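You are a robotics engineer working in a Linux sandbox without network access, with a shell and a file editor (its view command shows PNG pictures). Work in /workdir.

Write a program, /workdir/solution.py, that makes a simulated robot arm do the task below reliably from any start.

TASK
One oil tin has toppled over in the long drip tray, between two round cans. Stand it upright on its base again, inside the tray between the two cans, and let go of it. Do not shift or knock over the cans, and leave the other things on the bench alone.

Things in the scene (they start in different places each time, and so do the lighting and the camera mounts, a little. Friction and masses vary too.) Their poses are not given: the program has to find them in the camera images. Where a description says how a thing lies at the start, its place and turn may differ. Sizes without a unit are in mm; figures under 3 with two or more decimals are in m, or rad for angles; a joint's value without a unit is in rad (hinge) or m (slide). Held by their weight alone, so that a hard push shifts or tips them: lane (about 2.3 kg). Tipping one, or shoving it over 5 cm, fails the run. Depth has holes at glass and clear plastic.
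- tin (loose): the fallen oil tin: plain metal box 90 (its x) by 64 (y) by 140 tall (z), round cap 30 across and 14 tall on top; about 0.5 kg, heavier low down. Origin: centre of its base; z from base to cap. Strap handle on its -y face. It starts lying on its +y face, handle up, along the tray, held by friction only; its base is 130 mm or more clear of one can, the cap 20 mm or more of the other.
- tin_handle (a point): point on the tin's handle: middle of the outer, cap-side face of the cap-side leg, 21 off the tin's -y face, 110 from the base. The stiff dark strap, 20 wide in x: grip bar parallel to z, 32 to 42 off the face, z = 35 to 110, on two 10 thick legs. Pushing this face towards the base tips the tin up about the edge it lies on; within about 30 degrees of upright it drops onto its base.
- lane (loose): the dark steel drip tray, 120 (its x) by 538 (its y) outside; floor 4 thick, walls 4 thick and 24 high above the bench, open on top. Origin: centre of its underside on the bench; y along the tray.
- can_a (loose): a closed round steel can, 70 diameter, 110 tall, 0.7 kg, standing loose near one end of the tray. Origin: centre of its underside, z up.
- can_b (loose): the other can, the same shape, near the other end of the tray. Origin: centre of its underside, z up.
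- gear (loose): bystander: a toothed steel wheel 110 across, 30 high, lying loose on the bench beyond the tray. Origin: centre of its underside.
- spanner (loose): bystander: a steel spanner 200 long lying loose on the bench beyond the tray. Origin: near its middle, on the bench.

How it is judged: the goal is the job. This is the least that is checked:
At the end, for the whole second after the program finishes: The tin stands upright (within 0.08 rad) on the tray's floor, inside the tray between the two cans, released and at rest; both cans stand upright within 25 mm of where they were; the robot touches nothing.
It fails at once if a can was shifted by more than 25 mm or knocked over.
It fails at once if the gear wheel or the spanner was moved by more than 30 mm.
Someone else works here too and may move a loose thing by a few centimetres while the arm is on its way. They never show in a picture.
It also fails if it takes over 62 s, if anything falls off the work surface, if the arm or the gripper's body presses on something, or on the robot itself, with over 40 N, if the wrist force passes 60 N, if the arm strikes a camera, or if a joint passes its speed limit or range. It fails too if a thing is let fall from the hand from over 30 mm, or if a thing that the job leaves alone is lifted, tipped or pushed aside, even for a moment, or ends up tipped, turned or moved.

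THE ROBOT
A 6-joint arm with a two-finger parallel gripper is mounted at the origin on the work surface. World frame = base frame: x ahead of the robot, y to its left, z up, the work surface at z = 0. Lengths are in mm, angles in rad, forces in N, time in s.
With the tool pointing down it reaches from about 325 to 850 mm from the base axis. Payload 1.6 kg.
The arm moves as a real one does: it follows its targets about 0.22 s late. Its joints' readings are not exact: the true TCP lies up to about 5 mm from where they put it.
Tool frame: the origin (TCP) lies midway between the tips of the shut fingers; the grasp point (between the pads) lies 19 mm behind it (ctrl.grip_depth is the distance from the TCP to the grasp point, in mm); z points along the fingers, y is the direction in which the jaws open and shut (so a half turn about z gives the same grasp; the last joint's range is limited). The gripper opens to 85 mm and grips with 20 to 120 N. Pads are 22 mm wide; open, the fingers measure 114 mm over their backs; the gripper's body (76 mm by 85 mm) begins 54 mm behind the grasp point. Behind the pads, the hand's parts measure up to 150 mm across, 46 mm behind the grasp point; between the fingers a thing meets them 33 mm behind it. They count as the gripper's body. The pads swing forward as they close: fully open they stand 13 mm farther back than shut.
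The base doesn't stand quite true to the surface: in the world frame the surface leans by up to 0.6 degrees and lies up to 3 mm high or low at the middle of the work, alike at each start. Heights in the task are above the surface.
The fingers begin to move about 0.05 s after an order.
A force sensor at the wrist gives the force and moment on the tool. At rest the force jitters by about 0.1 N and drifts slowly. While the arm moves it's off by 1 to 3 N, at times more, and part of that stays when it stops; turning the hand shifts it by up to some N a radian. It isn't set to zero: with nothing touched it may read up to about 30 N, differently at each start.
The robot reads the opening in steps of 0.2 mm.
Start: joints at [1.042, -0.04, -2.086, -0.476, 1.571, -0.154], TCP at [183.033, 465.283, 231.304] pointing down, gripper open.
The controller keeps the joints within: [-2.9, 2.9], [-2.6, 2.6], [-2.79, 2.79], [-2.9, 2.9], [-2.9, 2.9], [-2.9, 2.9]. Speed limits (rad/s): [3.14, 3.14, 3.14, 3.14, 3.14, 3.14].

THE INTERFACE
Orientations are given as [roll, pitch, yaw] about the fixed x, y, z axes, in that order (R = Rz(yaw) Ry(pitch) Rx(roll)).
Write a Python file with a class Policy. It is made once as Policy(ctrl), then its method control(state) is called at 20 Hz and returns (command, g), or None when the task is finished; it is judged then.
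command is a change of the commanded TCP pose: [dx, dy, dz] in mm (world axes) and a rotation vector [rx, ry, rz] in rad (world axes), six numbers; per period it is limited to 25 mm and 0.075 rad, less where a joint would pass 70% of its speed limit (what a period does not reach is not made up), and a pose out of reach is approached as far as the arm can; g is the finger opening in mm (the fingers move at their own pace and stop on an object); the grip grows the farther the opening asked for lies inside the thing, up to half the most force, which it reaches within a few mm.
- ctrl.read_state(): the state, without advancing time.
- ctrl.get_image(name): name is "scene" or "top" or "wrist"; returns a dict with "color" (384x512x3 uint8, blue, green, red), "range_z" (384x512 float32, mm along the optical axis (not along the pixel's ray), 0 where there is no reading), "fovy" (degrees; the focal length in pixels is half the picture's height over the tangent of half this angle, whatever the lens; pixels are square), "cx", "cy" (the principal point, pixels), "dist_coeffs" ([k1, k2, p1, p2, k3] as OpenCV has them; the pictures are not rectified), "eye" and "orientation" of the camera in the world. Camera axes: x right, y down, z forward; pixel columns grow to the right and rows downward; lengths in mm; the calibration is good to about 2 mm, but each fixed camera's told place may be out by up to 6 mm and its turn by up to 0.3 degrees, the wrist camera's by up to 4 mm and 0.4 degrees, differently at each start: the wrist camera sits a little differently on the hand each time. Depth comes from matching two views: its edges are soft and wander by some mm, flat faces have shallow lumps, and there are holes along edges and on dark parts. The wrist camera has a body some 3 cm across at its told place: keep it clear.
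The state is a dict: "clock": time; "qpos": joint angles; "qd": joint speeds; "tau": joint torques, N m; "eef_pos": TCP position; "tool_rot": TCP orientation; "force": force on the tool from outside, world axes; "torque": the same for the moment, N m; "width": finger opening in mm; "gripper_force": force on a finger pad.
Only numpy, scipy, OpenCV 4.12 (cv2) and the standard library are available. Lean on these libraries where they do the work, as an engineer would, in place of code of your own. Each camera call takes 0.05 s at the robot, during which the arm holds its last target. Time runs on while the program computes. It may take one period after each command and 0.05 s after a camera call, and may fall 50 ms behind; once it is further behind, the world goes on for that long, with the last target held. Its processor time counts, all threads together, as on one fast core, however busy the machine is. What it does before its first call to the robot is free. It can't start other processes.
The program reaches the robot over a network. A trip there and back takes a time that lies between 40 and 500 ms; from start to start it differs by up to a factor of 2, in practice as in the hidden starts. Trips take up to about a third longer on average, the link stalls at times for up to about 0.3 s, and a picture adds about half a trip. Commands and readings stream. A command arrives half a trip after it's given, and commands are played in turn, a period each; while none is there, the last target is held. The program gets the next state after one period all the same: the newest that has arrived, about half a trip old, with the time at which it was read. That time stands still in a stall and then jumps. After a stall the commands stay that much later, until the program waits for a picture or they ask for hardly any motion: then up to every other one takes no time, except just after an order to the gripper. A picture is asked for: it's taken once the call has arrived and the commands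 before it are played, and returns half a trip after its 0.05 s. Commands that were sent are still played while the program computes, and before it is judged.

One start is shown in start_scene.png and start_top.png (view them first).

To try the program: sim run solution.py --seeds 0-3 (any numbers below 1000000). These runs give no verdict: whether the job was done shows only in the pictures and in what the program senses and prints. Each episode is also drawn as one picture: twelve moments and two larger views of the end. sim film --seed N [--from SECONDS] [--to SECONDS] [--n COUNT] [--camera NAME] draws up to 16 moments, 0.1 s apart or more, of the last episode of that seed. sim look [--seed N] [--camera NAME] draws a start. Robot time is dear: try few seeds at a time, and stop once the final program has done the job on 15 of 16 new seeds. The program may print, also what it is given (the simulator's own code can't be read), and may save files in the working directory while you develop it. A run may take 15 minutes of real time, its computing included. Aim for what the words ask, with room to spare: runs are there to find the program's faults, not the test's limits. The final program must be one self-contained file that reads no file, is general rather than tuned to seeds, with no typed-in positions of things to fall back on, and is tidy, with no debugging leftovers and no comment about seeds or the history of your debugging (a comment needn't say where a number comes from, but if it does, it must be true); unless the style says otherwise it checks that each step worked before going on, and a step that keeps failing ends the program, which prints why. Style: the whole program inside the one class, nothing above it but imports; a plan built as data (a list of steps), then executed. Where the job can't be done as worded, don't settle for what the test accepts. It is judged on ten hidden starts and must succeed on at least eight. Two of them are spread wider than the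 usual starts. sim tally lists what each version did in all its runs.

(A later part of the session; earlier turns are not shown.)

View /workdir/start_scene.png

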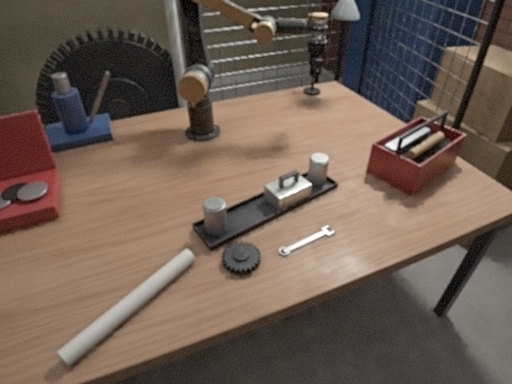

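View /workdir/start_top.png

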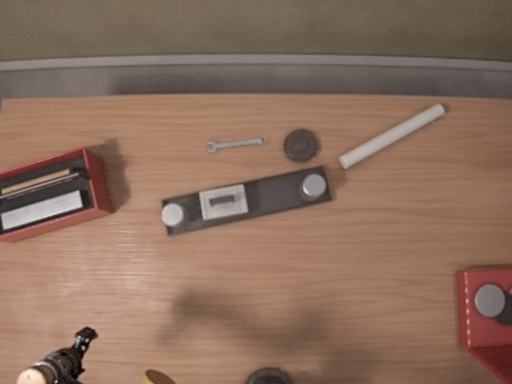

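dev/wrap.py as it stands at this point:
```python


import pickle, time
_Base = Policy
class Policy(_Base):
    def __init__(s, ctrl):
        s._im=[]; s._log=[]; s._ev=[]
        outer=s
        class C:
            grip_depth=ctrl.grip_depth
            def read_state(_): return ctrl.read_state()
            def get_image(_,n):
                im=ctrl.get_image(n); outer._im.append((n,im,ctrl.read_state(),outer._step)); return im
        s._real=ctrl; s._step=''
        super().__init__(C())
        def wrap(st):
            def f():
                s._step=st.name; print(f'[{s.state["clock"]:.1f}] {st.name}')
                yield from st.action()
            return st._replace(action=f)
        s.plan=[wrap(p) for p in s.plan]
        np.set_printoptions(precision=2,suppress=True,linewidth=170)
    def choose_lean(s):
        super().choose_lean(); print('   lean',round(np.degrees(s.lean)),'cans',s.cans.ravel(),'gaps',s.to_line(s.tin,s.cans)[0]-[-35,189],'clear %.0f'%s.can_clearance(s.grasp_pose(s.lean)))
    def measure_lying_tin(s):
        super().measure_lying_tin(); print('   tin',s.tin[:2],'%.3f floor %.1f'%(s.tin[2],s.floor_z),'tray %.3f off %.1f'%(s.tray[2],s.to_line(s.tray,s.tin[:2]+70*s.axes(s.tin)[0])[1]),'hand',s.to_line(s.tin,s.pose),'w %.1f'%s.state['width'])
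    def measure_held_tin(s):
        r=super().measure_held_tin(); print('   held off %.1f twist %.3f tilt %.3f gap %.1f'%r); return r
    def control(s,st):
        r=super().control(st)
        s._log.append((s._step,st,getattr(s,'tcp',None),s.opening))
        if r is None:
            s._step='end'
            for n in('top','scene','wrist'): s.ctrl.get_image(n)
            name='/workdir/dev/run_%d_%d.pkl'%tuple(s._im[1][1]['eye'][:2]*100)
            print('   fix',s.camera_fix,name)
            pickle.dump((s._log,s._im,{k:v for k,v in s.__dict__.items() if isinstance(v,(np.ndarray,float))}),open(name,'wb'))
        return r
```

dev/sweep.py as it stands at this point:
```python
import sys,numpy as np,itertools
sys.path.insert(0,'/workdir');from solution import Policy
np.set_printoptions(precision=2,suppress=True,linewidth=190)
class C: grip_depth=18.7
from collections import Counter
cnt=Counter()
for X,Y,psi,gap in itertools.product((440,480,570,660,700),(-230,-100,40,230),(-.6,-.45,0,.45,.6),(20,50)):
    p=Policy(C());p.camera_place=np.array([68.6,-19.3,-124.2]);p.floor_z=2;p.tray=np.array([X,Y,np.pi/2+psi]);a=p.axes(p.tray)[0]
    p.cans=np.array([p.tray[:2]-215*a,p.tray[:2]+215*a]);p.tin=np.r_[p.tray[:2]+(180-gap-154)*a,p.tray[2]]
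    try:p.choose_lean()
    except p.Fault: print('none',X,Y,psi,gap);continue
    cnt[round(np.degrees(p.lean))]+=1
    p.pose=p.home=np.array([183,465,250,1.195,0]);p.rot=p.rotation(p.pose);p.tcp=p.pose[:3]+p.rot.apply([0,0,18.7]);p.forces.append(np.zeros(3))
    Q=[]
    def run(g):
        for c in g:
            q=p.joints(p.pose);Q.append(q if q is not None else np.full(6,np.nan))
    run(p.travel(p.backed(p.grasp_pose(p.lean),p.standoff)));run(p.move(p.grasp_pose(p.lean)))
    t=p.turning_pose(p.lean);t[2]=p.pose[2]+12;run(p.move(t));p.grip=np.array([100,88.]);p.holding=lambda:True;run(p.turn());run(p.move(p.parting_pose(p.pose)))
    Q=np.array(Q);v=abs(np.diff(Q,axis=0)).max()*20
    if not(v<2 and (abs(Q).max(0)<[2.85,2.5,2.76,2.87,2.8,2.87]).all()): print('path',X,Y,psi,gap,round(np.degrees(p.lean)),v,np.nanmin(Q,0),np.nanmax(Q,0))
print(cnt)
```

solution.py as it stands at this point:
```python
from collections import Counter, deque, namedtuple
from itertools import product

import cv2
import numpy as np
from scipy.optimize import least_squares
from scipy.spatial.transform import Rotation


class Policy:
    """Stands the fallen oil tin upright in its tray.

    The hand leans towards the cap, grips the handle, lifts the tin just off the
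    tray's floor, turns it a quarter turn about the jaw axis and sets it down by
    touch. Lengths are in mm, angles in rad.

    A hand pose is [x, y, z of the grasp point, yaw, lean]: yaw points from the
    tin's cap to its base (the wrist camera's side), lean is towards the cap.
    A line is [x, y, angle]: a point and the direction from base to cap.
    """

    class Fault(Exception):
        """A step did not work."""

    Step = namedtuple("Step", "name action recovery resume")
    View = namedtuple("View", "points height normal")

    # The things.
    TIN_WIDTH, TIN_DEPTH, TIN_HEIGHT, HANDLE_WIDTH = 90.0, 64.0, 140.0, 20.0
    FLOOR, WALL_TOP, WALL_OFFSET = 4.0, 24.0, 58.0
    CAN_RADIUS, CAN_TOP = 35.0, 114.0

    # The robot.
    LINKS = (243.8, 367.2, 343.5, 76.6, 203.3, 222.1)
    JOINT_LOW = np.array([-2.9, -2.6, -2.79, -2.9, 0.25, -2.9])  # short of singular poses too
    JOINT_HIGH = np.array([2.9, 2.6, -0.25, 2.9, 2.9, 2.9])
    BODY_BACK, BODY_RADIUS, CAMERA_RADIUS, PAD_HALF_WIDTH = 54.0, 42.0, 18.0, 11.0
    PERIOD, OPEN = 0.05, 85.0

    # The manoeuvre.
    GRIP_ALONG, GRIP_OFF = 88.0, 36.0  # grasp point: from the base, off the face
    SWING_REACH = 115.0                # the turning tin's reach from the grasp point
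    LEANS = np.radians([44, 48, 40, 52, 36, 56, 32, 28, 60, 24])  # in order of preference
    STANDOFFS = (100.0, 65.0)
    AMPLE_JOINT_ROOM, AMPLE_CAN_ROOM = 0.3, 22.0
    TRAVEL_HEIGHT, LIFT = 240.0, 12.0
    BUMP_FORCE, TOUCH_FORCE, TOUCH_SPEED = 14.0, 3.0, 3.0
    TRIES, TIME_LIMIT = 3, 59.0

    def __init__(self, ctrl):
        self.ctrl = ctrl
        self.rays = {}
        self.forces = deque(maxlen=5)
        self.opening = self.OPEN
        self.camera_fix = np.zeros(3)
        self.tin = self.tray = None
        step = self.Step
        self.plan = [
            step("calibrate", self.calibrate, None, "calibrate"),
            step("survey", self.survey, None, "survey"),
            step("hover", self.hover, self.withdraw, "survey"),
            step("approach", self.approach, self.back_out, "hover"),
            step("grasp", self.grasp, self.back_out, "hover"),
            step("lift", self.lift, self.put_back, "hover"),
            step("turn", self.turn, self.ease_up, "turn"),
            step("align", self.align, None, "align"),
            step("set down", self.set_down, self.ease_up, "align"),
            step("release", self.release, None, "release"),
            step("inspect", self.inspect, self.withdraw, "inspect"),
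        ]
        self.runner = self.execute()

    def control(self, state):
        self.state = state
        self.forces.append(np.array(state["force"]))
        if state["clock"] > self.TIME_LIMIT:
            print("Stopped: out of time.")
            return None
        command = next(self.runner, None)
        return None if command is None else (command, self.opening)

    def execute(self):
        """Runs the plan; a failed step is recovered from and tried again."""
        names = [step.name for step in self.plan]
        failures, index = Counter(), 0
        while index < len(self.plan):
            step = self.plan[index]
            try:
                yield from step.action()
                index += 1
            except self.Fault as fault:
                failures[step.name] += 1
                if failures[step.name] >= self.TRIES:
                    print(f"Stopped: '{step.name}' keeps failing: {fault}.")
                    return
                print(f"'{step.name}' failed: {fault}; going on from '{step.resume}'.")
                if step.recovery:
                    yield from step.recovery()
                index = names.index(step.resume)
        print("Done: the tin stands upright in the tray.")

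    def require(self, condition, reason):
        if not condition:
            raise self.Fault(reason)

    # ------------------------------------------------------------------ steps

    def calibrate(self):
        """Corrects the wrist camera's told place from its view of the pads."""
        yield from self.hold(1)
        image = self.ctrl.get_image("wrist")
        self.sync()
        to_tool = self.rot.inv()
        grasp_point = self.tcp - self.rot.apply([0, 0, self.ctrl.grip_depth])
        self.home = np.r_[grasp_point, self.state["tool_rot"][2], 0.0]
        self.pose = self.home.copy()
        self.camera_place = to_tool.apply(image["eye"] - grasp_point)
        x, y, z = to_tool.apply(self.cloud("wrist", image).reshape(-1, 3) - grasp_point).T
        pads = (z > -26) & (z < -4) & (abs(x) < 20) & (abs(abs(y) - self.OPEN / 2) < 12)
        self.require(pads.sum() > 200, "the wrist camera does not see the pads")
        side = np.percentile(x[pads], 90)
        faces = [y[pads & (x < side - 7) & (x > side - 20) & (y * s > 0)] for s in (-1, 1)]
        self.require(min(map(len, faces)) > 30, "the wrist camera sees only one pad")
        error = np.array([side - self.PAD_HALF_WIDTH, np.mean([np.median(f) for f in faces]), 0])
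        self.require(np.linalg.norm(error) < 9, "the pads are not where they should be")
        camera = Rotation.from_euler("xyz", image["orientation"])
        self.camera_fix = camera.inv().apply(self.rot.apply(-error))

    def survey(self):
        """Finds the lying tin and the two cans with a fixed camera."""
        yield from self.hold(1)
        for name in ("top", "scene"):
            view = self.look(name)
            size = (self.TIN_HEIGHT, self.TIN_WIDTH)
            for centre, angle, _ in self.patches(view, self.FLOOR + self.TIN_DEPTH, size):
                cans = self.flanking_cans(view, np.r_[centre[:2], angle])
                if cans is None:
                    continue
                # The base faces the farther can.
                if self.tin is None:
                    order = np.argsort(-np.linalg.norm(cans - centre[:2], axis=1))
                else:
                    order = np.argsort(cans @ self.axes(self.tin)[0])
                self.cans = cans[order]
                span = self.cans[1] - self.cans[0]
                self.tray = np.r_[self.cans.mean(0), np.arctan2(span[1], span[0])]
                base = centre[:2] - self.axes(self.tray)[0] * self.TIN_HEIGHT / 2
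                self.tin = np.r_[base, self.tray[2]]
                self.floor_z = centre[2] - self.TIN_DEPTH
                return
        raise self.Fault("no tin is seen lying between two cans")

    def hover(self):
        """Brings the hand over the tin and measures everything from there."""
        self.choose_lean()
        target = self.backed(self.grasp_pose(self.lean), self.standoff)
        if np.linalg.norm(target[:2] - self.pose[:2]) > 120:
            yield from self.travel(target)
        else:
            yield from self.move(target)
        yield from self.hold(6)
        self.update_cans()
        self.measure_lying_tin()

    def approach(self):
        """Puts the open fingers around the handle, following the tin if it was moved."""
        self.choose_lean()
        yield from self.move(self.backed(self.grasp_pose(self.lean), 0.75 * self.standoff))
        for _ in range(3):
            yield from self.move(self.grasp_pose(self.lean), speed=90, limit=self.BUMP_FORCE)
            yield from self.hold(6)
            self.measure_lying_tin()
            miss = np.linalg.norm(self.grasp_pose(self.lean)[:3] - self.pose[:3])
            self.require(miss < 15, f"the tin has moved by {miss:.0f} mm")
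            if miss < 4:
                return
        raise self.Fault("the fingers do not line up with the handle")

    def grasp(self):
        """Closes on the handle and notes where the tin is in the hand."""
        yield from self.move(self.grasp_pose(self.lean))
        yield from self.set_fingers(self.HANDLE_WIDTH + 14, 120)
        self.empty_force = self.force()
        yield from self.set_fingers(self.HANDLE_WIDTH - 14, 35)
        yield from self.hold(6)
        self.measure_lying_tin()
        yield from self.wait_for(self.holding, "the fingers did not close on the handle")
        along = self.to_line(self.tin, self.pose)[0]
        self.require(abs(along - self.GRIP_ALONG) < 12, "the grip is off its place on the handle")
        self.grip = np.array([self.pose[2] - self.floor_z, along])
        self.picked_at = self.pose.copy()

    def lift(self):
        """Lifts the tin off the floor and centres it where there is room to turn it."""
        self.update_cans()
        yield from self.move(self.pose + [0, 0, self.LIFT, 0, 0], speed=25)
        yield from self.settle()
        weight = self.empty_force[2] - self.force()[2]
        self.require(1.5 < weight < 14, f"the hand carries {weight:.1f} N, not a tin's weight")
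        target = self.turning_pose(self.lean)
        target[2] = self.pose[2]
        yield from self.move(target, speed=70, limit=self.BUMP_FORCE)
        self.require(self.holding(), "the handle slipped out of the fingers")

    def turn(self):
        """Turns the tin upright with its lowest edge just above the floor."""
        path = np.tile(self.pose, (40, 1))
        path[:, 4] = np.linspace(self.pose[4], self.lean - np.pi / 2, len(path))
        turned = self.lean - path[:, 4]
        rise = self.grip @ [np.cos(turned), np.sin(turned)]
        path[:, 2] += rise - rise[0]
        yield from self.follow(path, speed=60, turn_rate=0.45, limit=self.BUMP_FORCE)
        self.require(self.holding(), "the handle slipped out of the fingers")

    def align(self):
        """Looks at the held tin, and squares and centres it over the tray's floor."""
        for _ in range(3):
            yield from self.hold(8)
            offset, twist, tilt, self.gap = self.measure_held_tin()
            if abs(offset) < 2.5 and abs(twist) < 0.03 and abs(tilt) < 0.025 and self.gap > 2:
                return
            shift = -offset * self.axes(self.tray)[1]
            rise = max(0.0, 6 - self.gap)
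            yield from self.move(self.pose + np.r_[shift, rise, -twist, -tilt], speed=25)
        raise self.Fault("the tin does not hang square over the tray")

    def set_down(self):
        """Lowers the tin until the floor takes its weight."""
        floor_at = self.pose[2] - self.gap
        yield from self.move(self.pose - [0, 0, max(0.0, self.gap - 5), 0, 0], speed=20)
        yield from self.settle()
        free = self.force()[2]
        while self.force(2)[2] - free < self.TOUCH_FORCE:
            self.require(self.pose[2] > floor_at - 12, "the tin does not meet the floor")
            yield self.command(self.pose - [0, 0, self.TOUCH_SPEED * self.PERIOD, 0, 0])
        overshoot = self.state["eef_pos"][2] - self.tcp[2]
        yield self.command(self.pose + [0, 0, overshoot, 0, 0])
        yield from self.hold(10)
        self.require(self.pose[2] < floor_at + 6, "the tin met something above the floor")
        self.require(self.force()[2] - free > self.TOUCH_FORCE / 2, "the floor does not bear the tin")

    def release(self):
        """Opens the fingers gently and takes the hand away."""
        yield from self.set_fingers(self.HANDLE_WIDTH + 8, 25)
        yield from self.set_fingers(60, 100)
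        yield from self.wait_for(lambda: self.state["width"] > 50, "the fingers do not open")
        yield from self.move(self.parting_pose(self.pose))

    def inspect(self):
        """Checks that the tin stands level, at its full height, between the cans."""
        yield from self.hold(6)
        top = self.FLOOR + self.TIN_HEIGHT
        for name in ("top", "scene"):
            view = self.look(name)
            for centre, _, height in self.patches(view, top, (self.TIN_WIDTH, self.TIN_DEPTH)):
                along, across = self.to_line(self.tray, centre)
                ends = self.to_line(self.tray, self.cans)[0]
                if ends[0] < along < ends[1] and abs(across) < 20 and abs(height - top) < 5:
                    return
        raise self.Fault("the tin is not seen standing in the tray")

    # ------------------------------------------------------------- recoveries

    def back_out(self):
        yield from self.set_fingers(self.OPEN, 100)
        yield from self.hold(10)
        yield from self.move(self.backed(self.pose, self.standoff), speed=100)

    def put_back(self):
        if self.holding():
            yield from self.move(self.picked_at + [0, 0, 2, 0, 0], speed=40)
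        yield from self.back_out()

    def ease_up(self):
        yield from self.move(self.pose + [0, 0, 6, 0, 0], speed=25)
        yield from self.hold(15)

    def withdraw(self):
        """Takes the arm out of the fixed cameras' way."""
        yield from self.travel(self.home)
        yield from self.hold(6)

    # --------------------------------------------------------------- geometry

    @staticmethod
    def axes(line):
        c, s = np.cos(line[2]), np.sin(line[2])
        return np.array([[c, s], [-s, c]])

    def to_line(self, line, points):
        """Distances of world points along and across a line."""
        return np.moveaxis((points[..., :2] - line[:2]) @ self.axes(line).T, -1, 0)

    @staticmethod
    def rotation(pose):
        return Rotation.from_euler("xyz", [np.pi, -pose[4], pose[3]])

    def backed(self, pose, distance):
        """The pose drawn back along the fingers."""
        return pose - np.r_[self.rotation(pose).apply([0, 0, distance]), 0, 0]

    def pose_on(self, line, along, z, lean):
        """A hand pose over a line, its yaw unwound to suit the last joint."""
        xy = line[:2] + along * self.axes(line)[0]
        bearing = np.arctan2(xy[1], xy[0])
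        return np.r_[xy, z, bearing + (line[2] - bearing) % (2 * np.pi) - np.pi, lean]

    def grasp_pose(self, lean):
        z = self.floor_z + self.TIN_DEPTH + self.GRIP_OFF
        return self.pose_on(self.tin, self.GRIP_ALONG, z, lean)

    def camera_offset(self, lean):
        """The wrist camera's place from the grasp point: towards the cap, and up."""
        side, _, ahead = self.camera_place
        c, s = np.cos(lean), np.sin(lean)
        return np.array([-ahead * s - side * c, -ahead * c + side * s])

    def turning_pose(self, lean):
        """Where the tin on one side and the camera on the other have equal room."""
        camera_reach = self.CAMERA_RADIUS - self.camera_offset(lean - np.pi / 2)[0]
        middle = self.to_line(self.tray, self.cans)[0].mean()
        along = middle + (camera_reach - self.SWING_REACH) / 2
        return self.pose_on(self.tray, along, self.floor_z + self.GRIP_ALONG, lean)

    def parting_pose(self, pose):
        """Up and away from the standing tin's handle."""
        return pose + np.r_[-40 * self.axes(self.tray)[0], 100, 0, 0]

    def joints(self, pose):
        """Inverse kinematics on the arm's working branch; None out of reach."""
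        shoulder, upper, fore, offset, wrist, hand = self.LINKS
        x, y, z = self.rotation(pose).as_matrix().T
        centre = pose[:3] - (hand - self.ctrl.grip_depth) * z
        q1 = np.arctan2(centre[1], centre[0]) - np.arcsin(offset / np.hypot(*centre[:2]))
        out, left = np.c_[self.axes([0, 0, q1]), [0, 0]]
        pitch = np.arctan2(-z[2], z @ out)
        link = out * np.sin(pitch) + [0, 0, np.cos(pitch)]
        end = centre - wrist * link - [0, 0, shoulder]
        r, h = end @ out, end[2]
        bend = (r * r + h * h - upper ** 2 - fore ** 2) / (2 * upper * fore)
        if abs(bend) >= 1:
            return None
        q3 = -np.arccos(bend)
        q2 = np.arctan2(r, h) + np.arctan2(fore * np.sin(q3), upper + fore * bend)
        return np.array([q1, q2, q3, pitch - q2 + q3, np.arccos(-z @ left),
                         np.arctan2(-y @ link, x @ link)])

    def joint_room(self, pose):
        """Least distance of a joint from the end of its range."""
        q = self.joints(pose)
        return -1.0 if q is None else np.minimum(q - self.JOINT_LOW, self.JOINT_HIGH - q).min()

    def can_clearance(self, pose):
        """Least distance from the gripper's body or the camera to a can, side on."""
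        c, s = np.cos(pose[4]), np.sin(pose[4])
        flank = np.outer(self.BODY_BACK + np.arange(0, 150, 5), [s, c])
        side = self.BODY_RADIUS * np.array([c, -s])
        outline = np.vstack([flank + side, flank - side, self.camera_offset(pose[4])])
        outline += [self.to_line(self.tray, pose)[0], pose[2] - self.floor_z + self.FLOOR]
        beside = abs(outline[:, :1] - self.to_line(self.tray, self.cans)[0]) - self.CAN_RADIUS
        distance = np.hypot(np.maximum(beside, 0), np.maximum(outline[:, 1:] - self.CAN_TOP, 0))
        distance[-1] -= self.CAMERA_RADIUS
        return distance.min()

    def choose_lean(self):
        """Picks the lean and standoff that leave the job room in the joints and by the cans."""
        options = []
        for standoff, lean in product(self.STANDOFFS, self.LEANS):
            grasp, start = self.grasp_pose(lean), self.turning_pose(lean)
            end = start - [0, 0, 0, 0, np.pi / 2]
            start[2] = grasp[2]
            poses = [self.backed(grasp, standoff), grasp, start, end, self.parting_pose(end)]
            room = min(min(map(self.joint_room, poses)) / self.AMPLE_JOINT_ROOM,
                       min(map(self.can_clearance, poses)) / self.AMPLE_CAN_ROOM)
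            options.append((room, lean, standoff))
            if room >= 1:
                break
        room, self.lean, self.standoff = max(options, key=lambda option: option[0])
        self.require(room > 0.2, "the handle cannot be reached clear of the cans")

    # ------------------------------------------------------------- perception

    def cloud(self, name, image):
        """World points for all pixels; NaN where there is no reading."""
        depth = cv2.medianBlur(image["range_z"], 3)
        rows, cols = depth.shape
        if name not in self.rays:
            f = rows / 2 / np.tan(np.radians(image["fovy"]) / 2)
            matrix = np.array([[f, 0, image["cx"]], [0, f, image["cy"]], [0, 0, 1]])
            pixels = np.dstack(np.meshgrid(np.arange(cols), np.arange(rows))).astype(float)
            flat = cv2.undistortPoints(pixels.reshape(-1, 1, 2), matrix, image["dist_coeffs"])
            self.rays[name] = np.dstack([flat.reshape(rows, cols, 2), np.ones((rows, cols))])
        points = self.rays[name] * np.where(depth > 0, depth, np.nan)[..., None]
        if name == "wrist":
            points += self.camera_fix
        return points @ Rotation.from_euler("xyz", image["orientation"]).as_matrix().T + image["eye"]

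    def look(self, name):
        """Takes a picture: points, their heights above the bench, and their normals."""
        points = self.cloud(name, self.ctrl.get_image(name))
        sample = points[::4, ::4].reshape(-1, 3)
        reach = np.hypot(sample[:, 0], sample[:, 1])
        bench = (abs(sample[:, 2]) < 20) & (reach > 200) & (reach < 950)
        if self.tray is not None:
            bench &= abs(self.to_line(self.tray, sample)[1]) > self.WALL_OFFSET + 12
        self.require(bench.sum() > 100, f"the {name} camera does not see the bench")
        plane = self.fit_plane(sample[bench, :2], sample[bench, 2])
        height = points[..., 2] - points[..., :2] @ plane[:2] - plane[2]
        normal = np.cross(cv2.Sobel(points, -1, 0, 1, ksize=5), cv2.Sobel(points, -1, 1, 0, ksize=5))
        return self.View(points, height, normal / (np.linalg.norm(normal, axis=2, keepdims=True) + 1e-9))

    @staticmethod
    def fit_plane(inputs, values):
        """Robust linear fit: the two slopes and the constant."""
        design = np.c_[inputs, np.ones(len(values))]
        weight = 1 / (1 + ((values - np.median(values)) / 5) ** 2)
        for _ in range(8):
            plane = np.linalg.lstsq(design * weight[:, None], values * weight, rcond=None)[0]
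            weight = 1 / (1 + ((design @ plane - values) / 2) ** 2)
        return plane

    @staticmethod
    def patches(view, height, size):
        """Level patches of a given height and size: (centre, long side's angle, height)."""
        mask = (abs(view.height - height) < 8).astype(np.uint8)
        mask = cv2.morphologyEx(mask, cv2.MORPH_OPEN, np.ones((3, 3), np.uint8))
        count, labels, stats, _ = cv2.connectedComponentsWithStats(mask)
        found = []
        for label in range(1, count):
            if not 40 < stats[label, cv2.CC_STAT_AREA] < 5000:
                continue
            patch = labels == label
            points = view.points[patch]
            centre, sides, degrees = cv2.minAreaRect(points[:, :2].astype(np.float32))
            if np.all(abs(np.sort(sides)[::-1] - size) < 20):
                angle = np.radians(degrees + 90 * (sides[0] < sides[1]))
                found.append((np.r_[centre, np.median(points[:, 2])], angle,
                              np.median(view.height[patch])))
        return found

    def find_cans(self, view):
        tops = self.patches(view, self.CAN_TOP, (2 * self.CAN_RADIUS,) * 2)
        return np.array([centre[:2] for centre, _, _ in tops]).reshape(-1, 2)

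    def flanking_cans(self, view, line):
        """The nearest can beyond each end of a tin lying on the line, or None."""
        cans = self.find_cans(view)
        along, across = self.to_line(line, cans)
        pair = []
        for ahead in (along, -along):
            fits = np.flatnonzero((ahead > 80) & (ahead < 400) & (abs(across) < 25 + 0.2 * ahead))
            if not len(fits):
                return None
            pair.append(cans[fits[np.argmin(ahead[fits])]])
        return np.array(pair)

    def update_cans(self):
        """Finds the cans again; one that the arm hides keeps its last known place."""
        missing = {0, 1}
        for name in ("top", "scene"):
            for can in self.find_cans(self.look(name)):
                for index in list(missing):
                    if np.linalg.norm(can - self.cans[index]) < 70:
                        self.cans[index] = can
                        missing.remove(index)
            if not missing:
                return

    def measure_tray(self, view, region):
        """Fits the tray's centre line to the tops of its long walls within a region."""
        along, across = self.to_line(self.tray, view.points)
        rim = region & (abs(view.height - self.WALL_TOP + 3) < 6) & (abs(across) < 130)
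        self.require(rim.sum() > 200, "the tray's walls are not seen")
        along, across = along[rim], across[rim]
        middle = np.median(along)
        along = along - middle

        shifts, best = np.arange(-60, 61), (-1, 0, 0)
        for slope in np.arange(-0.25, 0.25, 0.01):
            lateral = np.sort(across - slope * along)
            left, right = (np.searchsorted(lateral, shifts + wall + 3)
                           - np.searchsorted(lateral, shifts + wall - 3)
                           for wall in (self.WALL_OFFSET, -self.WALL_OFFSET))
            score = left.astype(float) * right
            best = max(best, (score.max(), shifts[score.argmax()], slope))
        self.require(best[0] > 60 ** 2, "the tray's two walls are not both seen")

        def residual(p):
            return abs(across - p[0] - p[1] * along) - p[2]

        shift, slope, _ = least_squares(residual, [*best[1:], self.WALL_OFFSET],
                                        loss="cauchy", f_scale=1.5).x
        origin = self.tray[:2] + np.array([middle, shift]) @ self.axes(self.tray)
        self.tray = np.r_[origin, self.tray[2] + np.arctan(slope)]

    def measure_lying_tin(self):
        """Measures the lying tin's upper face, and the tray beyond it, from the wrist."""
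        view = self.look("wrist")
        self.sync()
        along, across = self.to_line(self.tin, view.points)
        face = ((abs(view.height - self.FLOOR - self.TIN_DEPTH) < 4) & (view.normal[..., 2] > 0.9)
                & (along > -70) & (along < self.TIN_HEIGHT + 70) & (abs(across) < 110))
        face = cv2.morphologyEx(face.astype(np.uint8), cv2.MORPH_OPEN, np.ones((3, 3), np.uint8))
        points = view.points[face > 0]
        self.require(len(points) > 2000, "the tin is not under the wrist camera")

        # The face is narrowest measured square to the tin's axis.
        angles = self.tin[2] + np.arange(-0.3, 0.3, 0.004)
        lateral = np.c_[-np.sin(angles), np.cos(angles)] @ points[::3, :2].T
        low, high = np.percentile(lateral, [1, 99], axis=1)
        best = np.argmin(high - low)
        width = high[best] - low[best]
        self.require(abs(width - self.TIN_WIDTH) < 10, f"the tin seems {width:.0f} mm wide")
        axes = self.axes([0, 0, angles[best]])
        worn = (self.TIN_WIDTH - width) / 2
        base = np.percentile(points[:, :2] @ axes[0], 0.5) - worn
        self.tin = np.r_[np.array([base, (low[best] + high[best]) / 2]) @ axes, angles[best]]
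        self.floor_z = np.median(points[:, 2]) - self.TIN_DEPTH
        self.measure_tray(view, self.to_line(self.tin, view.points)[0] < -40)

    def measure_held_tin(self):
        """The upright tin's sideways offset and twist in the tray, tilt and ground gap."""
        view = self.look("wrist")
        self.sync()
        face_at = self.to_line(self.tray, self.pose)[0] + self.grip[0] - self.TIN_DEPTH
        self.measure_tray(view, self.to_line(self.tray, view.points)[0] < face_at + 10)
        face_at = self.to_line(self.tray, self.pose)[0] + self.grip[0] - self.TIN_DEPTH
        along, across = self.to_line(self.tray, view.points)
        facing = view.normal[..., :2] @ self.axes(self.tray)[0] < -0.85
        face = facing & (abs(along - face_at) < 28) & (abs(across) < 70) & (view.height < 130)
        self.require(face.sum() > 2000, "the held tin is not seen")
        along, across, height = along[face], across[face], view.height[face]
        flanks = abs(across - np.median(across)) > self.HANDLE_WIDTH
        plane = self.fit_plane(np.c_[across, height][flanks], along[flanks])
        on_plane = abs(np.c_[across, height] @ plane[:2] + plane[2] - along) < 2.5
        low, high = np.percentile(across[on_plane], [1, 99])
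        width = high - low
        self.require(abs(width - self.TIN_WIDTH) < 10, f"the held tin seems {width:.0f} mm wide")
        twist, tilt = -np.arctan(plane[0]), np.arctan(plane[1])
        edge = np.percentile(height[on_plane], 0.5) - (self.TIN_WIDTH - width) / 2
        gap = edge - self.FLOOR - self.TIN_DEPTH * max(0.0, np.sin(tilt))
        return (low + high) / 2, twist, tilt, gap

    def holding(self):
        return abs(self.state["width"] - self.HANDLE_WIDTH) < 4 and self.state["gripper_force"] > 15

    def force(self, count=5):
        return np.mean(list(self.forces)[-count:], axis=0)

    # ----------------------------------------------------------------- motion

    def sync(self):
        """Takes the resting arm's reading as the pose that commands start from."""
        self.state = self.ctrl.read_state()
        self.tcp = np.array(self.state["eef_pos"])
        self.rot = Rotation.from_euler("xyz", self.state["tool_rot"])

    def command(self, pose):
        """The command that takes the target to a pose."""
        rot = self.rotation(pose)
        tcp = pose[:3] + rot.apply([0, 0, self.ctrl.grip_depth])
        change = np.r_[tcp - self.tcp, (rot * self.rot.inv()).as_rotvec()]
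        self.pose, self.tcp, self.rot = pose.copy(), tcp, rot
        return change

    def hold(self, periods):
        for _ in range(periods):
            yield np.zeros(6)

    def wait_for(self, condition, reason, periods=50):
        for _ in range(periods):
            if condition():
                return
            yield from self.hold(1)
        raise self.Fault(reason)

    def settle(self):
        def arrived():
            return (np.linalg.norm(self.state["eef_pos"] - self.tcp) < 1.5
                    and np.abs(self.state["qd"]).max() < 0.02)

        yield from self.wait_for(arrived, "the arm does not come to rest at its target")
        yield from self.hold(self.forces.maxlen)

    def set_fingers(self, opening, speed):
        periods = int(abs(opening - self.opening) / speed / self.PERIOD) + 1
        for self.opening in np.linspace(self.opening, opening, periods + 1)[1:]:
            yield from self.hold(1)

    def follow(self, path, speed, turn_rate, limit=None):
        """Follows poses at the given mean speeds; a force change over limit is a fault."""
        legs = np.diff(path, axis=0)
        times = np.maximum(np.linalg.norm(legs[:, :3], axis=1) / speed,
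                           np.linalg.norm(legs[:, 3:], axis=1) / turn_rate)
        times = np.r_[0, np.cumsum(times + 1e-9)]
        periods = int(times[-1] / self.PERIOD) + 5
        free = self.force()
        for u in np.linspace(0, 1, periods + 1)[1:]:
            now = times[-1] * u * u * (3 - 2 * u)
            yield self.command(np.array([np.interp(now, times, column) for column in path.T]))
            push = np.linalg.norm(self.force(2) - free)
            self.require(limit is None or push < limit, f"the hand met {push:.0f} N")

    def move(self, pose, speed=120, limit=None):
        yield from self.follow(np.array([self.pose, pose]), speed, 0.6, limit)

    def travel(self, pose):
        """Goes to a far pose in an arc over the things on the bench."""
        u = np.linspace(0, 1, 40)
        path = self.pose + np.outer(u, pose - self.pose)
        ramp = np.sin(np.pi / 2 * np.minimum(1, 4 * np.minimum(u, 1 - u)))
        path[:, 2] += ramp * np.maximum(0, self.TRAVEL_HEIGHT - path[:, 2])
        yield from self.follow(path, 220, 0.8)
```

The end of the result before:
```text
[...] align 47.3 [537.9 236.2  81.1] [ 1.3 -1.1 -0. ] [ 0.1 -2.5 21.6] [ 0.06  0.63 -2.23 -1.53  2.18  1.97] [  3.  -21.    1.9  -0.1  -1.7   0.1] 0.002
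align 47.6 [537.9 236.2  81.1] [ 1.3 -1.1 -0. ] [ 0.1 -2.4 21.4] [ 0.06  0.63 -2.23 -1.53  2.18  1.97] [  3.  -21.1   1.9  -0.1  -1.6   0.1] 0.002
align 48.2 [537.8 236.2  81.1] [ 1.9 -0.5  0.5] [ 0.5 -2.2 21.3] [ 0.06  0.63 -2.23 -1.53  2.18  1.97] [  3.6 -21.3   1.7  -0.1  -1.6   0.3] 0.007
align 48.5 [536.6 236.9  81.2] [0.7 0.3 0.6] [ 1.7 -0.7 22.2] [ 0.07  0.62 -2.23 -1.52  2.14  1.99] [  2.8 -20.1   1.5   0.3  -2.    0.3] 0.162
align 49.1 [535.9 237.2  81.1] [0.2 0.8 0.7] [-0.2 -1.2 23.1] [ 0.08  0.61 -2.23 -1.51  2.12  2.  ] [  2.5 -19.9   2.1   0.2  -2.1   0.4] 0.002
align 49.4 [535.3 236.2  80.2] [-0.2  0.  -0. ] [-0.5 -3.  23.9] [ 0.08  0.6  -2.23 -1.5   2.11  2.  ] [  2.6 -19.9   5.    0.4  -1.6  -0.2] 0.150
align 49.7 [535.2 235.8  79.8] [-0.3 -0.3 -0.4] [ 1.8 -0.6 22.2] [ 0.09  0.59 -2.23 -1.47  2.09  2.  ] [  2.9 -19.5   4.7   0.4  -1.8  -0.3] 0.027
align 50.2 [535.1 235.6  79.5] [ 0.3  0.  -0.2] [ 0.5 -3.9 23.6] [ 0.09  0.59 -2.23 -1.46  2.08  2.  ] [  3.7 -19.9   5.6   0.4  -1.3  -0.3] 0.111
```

```bash
cd /workdir; python3 - <<'E'
import pickle,numpy as np,cv2
from scipy.spatial.transform import Rotation as Ro
np.set_printoptions(precision=2,suppress=True,linewidth=200)
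log,im,d=pickle.load(open('dev/run_40231_4785.pkl','rb'))
def avg(a,b):
    S=[s[1] for s in log if a<s[1]['clock']<b];return [np.mean([s[k] for s in S],0) for k in('force','torque','eef_pos')]+[Ro.from_euler('xyz',S[0]['tool_rot'])]
def line(a,b):
    F=b[0]-a[0];M=b[1]-a[1];r=np.cross(F,M)/(F@F)*1000;R=b[3]
    print('F',F,'Ftool',R.inv().apply(F),'r_tool',R.inv().apply(r),'r',r,'M.F',M@F/np.linalg.norm(F))
line(avg(31.7,32.6),avg(33.7,35));line(avg(31.7,32.6),avg(44.3,46));line(avg(31.7,32.6),avg(36.5,37.1))
line(avg(20.6,21.2),avg(24.1,24.4))
print(d['cans'],d['tray'],d['pose'])
W=[x['color'] for n,x,st,s in im if n=='wrist' and s=='align']
cv2.imwrite('dev/a.png',np.vstack([np.hstack([W[1],W[2],W[-1]]),np.hstack([cv2.resize(im[-2][1]['color'][110:240,200:400],(768,500),interpolation=cv2.INTER_CUBIC),cv2.resize(im[-3][1]['color'][140:270,100:300],(768,500),interpolation=cv2.INTER_CUBIC)])]))
E
```

View /workdir/dev/a.png

```text
F [-13.62 -14.11  32.74] Ftool [-12.88   9.62 -34.61] r_tool [-55.77  64.76  38.76] r [-47.92  79.41  14.28] M.F -0.04215006014499716
F [-16.68 -20.7   51.13] Ftool [-11.69   9.94 -55.54] r_tool [-49.81  50.99  19.61] r [-35.99  63.09  13.8 ] M.F -0.14699966606412818
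F [ 2.04  1.28 10.5 ] Ftool [-8.84 -1.73 -5.91] r_tool [-118.47  -31.19  186.3 ] r [ 79.98 204.17 -40.39] M.F 0.02739121462343947
F [ 0.21 -0.07 -4.99] Ftool [-3.46 -0.22  3.59] r_tool [98.02 -1.88 94.36] r [ -37.14 -130.9     0.28] M.F 0.01955784410826506
[[477.86   4.92]
 [586.83 407.26]] [530.15 214.11   1.32] [532.66 226.63  96.06  -1.81  -0.51]
```

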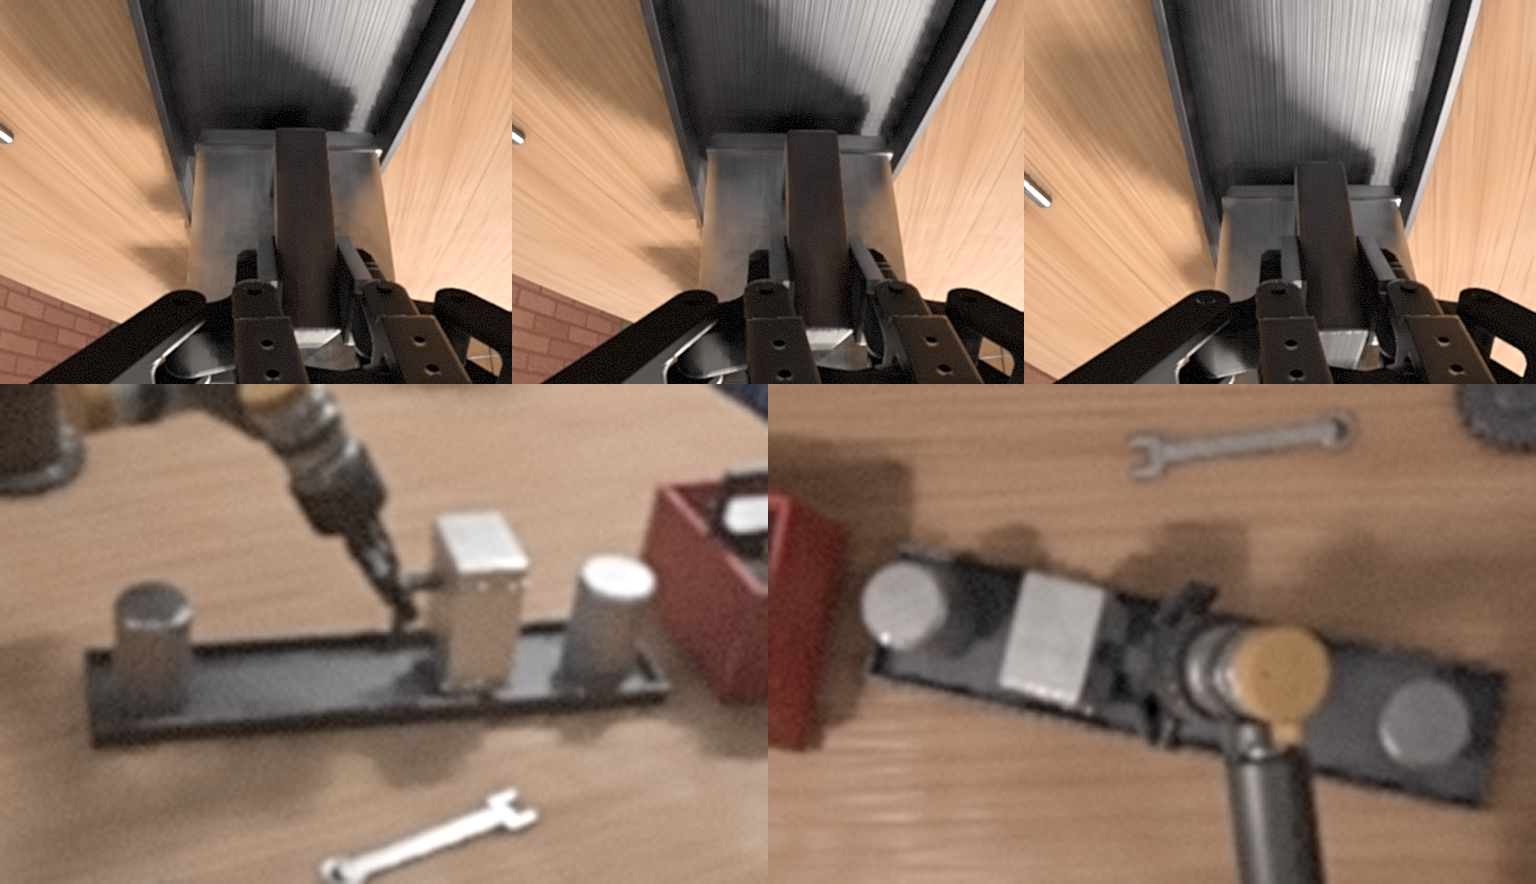

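```bash
cd /workdir; cat > dev/cap.py <<'E'
import sys,pickle,numpy as np,cv2,glob,os
sys.path.insert(0,'/workdir');from solution import Policy
np.set_printoptions(precision=0,suppress=True,linewidth=190)
rows=[]
for f in sorted(glob.glob('dev/run_*.pkl'),key=os.path.getmtime):
    log,im,d=pickle.load(open(f,'rb'))
    class C:
        grip_depth=18.7
        def get_image(s,n): return s.x
        def read_state(s): return s.st
    c=C();p=Policy(c);p.camera_fix=d['camera_fix']
    row=[]
    for n in('top','scene','wrist'):
        e=[e for e in im[1:] if e[0]==n][0];c.x=e[1];v=p.look(n)
        if n=='top':
            ce,an,_=p.patches(v,68,(140,90))[0];an=an%np.pi;line=np.r_[ce[:2],an]
        al,ac=p.to_line(line,v.points);m=(abs(al)<120)&(abs(ac)<60)&(v.height<125)
        img=np.zeros((130,500,3),'u1')
        for a,b,h in zip(al[m],ac[m],v.height[m]):
            if abs(b)<11: cv2.circle(img,(int(250+2*a),int(125-h)),1 if n!='wrist' else 0,(0,255,255),-1)
            elif 22<abs(b)<38: cv2.circle(img,(int(250+2*a),int(125-h)),0,(255,80,80),-1)
        row.append(img)
    rows.append(np.hstack(row))
log,im,d=pickle.load(open('dev/run_40231_4785.pkl','rb'))
rows.append(np.hstack([cv2.resize(im[1][1]['color'][160:260,130:263],(500,375),interpolation=cv2.INTER_CUBIC)]+[cv2.resize(e[1]['color'],(500,375)) for e in im[1:] if e[0]=='wrist'][:2]))
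cv2.imwrite('dev/a.png',np.vstack(rows))
L=[cv2.imread(f.strip()) for f in open('dev/looks')]
E
python3 dev/cap.py
```

View /workdir/dev/a.png

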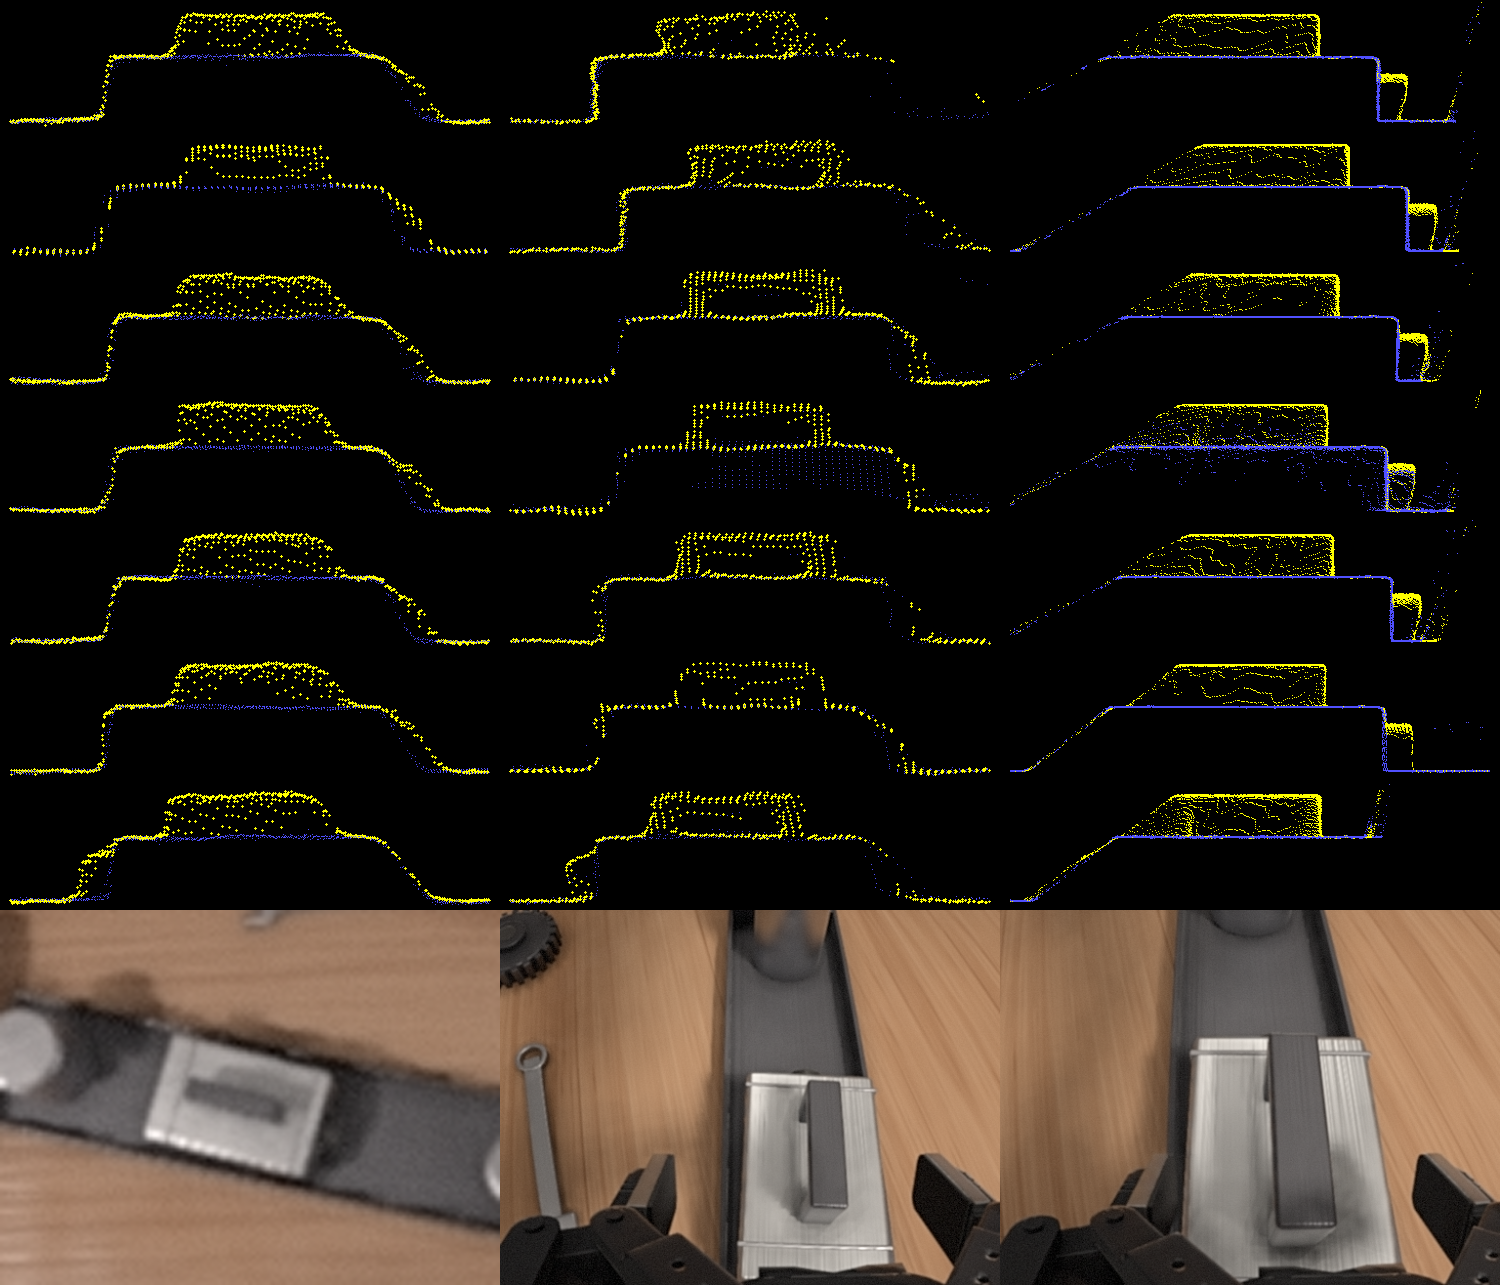

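```bash
cd /workdir; python3 - <<'E'
s=open('solution.py').read()
def rep(a,b,n=1):
    global s
    assert s.count(a)==n,a
    s=s.replace(a,b)
rep('"points height normal"','"eye points height normal"')
rep('''        points = self.cloud(name, self.ctrl.get_image(name))
''','''        image = self.ctrl.get_image(name)
        points = self.cloud(name, image)
''')
rep('''        return self.View(points, height, normal / (np.linalg.norm(normal, axis=2, keepdims=True) + 1e-9))
''','''        normal /= np.linalg.norm(normal, axis=2, keepdims=True) + 1e-9
        return self.View(np.array(image["eye"]), points, height, normal)
''')
a=s.index('    def survey');b=s.index('    def approach')
s=s[:a]+'''    def survey(self):
        """Finds the lying tin, the end with the cap, and the cans with the fixed cameras."""
        yield from self.hold(1)
        found = []
        for name in ("top", "scene"):
            view = self.look(name)
            size = (self.TIN_HEIGHT, self.TIN_WIDTH)
            for centre, angle, _ in self.patches(view, self.FLOOR + self.TIN_DEPTH, size):
                line = np.r_[centre[:2], angle]
                tin = np.r_[centre[:2] - self.axes(line)[0] * self.TIN_HEIGHT / 2, angle]
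                cans = self.flanking_cans(view, line)
                found.append((view, tin, centre[2], cans))
        flanked = [entry for entry in found if entry[3] is not None]
        self.require(flanked, "no tin is seen lying between two cans")
        _, self.tin, face_z, self.cans = flanked[0]
        self.floor_z = face_z - self.TIN_DEPTH
        span = self.cans[1] - self.cans[0]
        self.tray = np.r_[self.cans.mean(0), np.arctan2(span[1], span[0])]

        evidence = 0.0
        for view, tin, _, _ in found:
            tin = min(tin, self.turned_round(tin), key=lambda t: -np.cos(t[2] - self.tin[2]))
            if np.linalg.norm(tin[:2] - self.tin[:2]) < 40:
                ends = [self.cap_relief(view, t) or 0.0 for t in (tin, self.turned_round(tin))]
                evidence += ends[0] - ends[1]
        if evidence < 0:
            self.swap_ends()

    def hover(self):
        """Brings the hand over the tin and measures everything from there."""
        self.choose_lean()
        target = self.backed(self.grasp_pose(self.lean), self.standoff)
        if np.linalg.norm(target[:2] - self.pose[:2]) > 120:
            yield from self.travel(target)
        else:
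            yield from self.move(target)
        yield from self.hold(6)
        self.update_cans()
        self.hover_view = self.measure_lying_tin()

    def confirm_cap(self):
        """Makes sure, from close by, that the hand leans over the end with the cap."""
        relief = self.cap_relief(self.hover_view, self.tin)
        for closer in (0, 35):
            if relief is None:
                target = self.backed(self.grasp_pose(self.lean), self.standoff)
                yield from self.move(target + np.r_[closer * self.axes(self.tin)[0], 0, 0, 0])
                yield from self.hold(6)
                relief = self.cap_relief(self.measure_lying_tin(), self.tin)
        self.require(relief is not None, "the tin's end is not in view")
        if relief < self.CAP_RELIEF:
            self.swap_ends()
            raise self.Fault("there is no cap at this end of the tin")

'''+s[b:]
rep('''            step("approach"''','''            step("confirm cap", self.confirm_cap, self.withdraw, "hover"),
            step("approach"''')
rep('''            step("turn"''','''            step("centre", self.centre, self.put_back, "hover"),
            step("turn"''')
a=s.index('    def lift');b=s.index('    def turn(')
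s=s[:a]+'''    def lift(self):
        """Lifts the tin just off the floor and feels its weight."""
        self.update_cans()
        yield from self.move(self.pose + [0, 0, self.LIFT, 0, 0], speed=25)
        yield from self.settle()
        weight = self.empty_force[2] - self.force()[2]
        self.require(1.5 < weight < 14, f"the hand carries {weight:.1f} N, not a tin's weight")

    def centre(self):
        """Carries the tin along the tray's middle to where there is room to turn it."""
        for _ in range(3):
            target = self.turning_pose(self.lean)
            target[2] = self.pose[2]
            distance = np.linalg.norm(target[:2] - self.pose[:2])
            share = min(1.0, self.CARRY_LEG / max(distance, 1.0))
            yield from self.move(self.pose + share * (target - self.pose), 60, self.BUMP_FORCE)
            if distance < 10:
                break
            yield from self.hold(6)
            view = self.look("wrist")
            self.sync()
            base_at = self.to_line(self.tray, self.pose)[0] - self.grip[1]
            self.measure_tray(view, self.to_line(self.tray, view.points)[0] < base_at - 50)
        self.require(self.holding(), "the handle slipped out of the fingers")

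'''+s[b:]
rep('TRAVEL_HEIGHT, LIFT = 240.0, 12.0','TRAVEL_HEIGHT, LIFT, CARRY_LEG = 240.0, 12.0, 80.0')
rep('''        yield from self.move(self.pose - [0, 0, max(0.0, self.gap - 5), 0, 0], speed=20)
''','')
rep('''    CAN_RADIUS, CAN_TOP = 35.0, 114.0
''','''    CAN_RADIUS, CAN_TOP = 35.0, 114.0
    CAP_RELIEF = 10.0  # least rise of the cap over what is seen beside it
''')
rep('''    @staticmethod
    def rotation(pose)''','''    def turned_round(self, tin):
        """The line of the same lying tin if its base is at the other end."""
        return np.r_[tin[:2] + self.TIN_HEIGHT * self.axes(tin)[0], tin[2] + np.pi]

    def swap_ends(self):
        self.tin = self.turned_round(self.tin)
        self.tray = self.tray + [0, 0, np.pi]
        self.cans = self.cans[::-1]

    @staticmethod
    def rotation(pose)''')
rep('for ahead in (along, -along):','for ahead in (-along, along):')
rep('The nearest can beyond each end of a tin lying on the line, or None.','The nearest cans behind and ahead of a tin centred on the line, or None.')
rep('''    def measure_tray(''','''    def cap_relief(self, view, tin):
        """How much higher the view is where the cap belongs than beside it; None if hidden."""
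        level = self.FLOOR + self.TIN_DEPTH / 2 + 6
        share = (view.eye[2] - level) / (view.eye[2] - view.height)
        along, across = self.to_line(tin, view.eye + (view.points - view.eye) * share[..., None])
        end = (abs(along - self.TIN_HEIGHT - 9) < 6) & (view.height < self.FLOOR + self.TIN_DEPTH + 6)
        middle = view.height[end & (abs(across) < 11)]
        beside = view.height[end & (abs(abs(across) - 30) < 8)]
        return middle.mean() - beside.mean() if min(len(middle), len(beside)) > 8 else None

    def measure_tray(''')
rep('''view.points)[0] < -40)
''','''view.points)[0] < -40)
        return view
''')
open('solution.py','w').write(s)
E
cat > dev/cap2.py <<'E'
exec(open('dev/cap.py').read().split('    row=[]')[0]+'''
    out=[]
    def img(n): return [e for e in im[1:] if e[0]==n][0]
    c.get_image=lambda n:img(n)[1];c.st=img('wrist')[2]
    list(p.survey());t=p.tin.copy()
    for n in('top','scene'):
        v=p.look(n)
        for ce,an,_ in p.patches(v,68,(140,90)):
            an=an%np.pi;tin=np.r_[ce[:2]-70*p.axes([0,0,an])[0],an];out.append([p.cap_relief(v,x) for x in(tin,p.turned_round(tin))])
    if np.sin(p.tin[2])<0:p.swap_ends()
    v=p.measure_lying_tin();w=[p.cap_relief(v,x) for x in(p.tin,p.turned_round(p.tin))]
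    a0=p.tray.copy();al=p.to_line(p.tin,v.points)[0];p.measure_tray(v,(al<-40)&(al>-140))
    print(f,'%.2f'%t[2],np.array(out,float).ravel(),'wrist',w,'short-base slope err %.3f'%(p.tray[2]-a0[2]))
''')
E
python3 dev/cap2.py
```

```text
dev/run_38710_4234.pkl 1.95 [34.  3.  5. -4. 14.  2.] wrist [np.float64(37.21872304412219), np.float64(0.771113601044533)] short-base slope err 0.006
dev/run_41152_4254.pkl 1.59 [34. -4.  1.  2. 15.  0.] wrist [np.float64(37.9630487110293), np.float64(1.682170400666692)] short-base slope err 0.012
dev/run_38813_2926.pkl 1.20 [26. -2. 22. -5.] wrist [np.float64(37.89576167989486), np.float64(0.9908659379065199)] short-base slope err 0.004
dev/run_39849_5933.pkl 1.16 [ 31.  -1.  16. -27.  24.  -4.] wrist [np.float64(37.97473059610769), np.float64(0.5338933342229524)] short-base slope err 0.005
dev/run_39711_5411.pkl 1.33 [36.  1. 27.  8.] wrist [np.float64(37.774933397179964), np.float64(0.46249390798331547)] short-base slope err 0.006
dev/run_39146_2770.pkl 1.12 [36.  3. 19. nan] wrist [np.float64(39.43862660485221), np.float64(-1.9373855349240614)] short-base slope err -0.002
dev/run_40231_4785.pkl 4.42 [ 7. 36. 12. 23.] wrist [None, np.float64(0.8171832800628778)] short-base slope err -0.001
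```

```bash
cd /workdir; python3 - <<'E'
s=open('solution.py').read()
def rep(a,b,n=1):
    global s
    assert s.count(a)==n,a
    s=s.replace(a,b)
rep('CAP_RELIEF = 10.0','CAP_RELIEF = 15.0')
rep('''        end = (abs(along - self.TIN_HEIGHT - 9) < 6) & (view.height < self.FLOOR + self.TIN_DEPTH + 6)
''','''        face = self.FLOOR + self.TIN_DEPTH
        end = (abs(along - self.TIN_HEIGHT - 9) < 6) & (view.height < face + 6)
''')
rep('''        return middle.mean() - beside.mean() if min(len(middle), len(beside)) > 8 else None
''','''        if min(len(middle), len(beside)) < 9 or beside.mean() > face - 12:
            return None
        return middle.mean() - beside.mean()
''')
open('solution.py','w').write(s)
w=open('dev/wrap.py').read()
w=w.replace("super().measure_lying_tin(); print(","v=super().measure_lying_tin(); print('   cap',s.cap_relief(v,s.tin) and round(s.cap_relief(v,s.tin)),").replace("s.state['width'])\n","s.state['width']); return v\n")
open('dev/wrap.py','w').write(w)
E
python3 dev/cap2.py | cut -c1-80
sed 's/    try:p.choose_lean()/    p.tin[:2]+=14*a;p.swap_ends()\n    try:p.choose_lean()/' dev/sweep.py > dev/sweep_r.py; python3 dev/sweep_r.py
```

```text
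dev/run_38710_4234.pkl 1.95 [34.  3.  5. nan 14.  2.] wrist [np.float64(37.21872
dev/run_41152_4254.pkl 1.59 [34. -4. nan nan 15.  0.] wrist [np.float64(37.96304
dev/run_38813_2926.pkl 1.20 [26. -2. 22. -5.] wrist [np.float64(37.8957616798948
dev/run_39849_5933.pkl 1.16 [ 31.  -1.  16. -27.  24.  -4.] wrist [np.float64(37
dev/run_39711_5411.pkl 1.33 [36.  1. 27.  8.] wrist [np.float64(37.7749333971799
dev/run_39146_2770.pkl 1.12 [36.  3. 19. nan] wrist [np.float64(39.4386266048522
dev/run_40231_4785.pkl 4.42 [ 7. 36. 12. 23.] wrist [None, None] short-base slop
none 440 -230 0.6 20
none 440 -230 0.6 50
none 480 -230 0.6 20
none 480 -230 0.6 50
Counter({44: 133, 32: 18, 28: 12, 24: 10, 36: 8, 48: 5, 60: 4, 52: 3, 56: 2, 40: 1})
```

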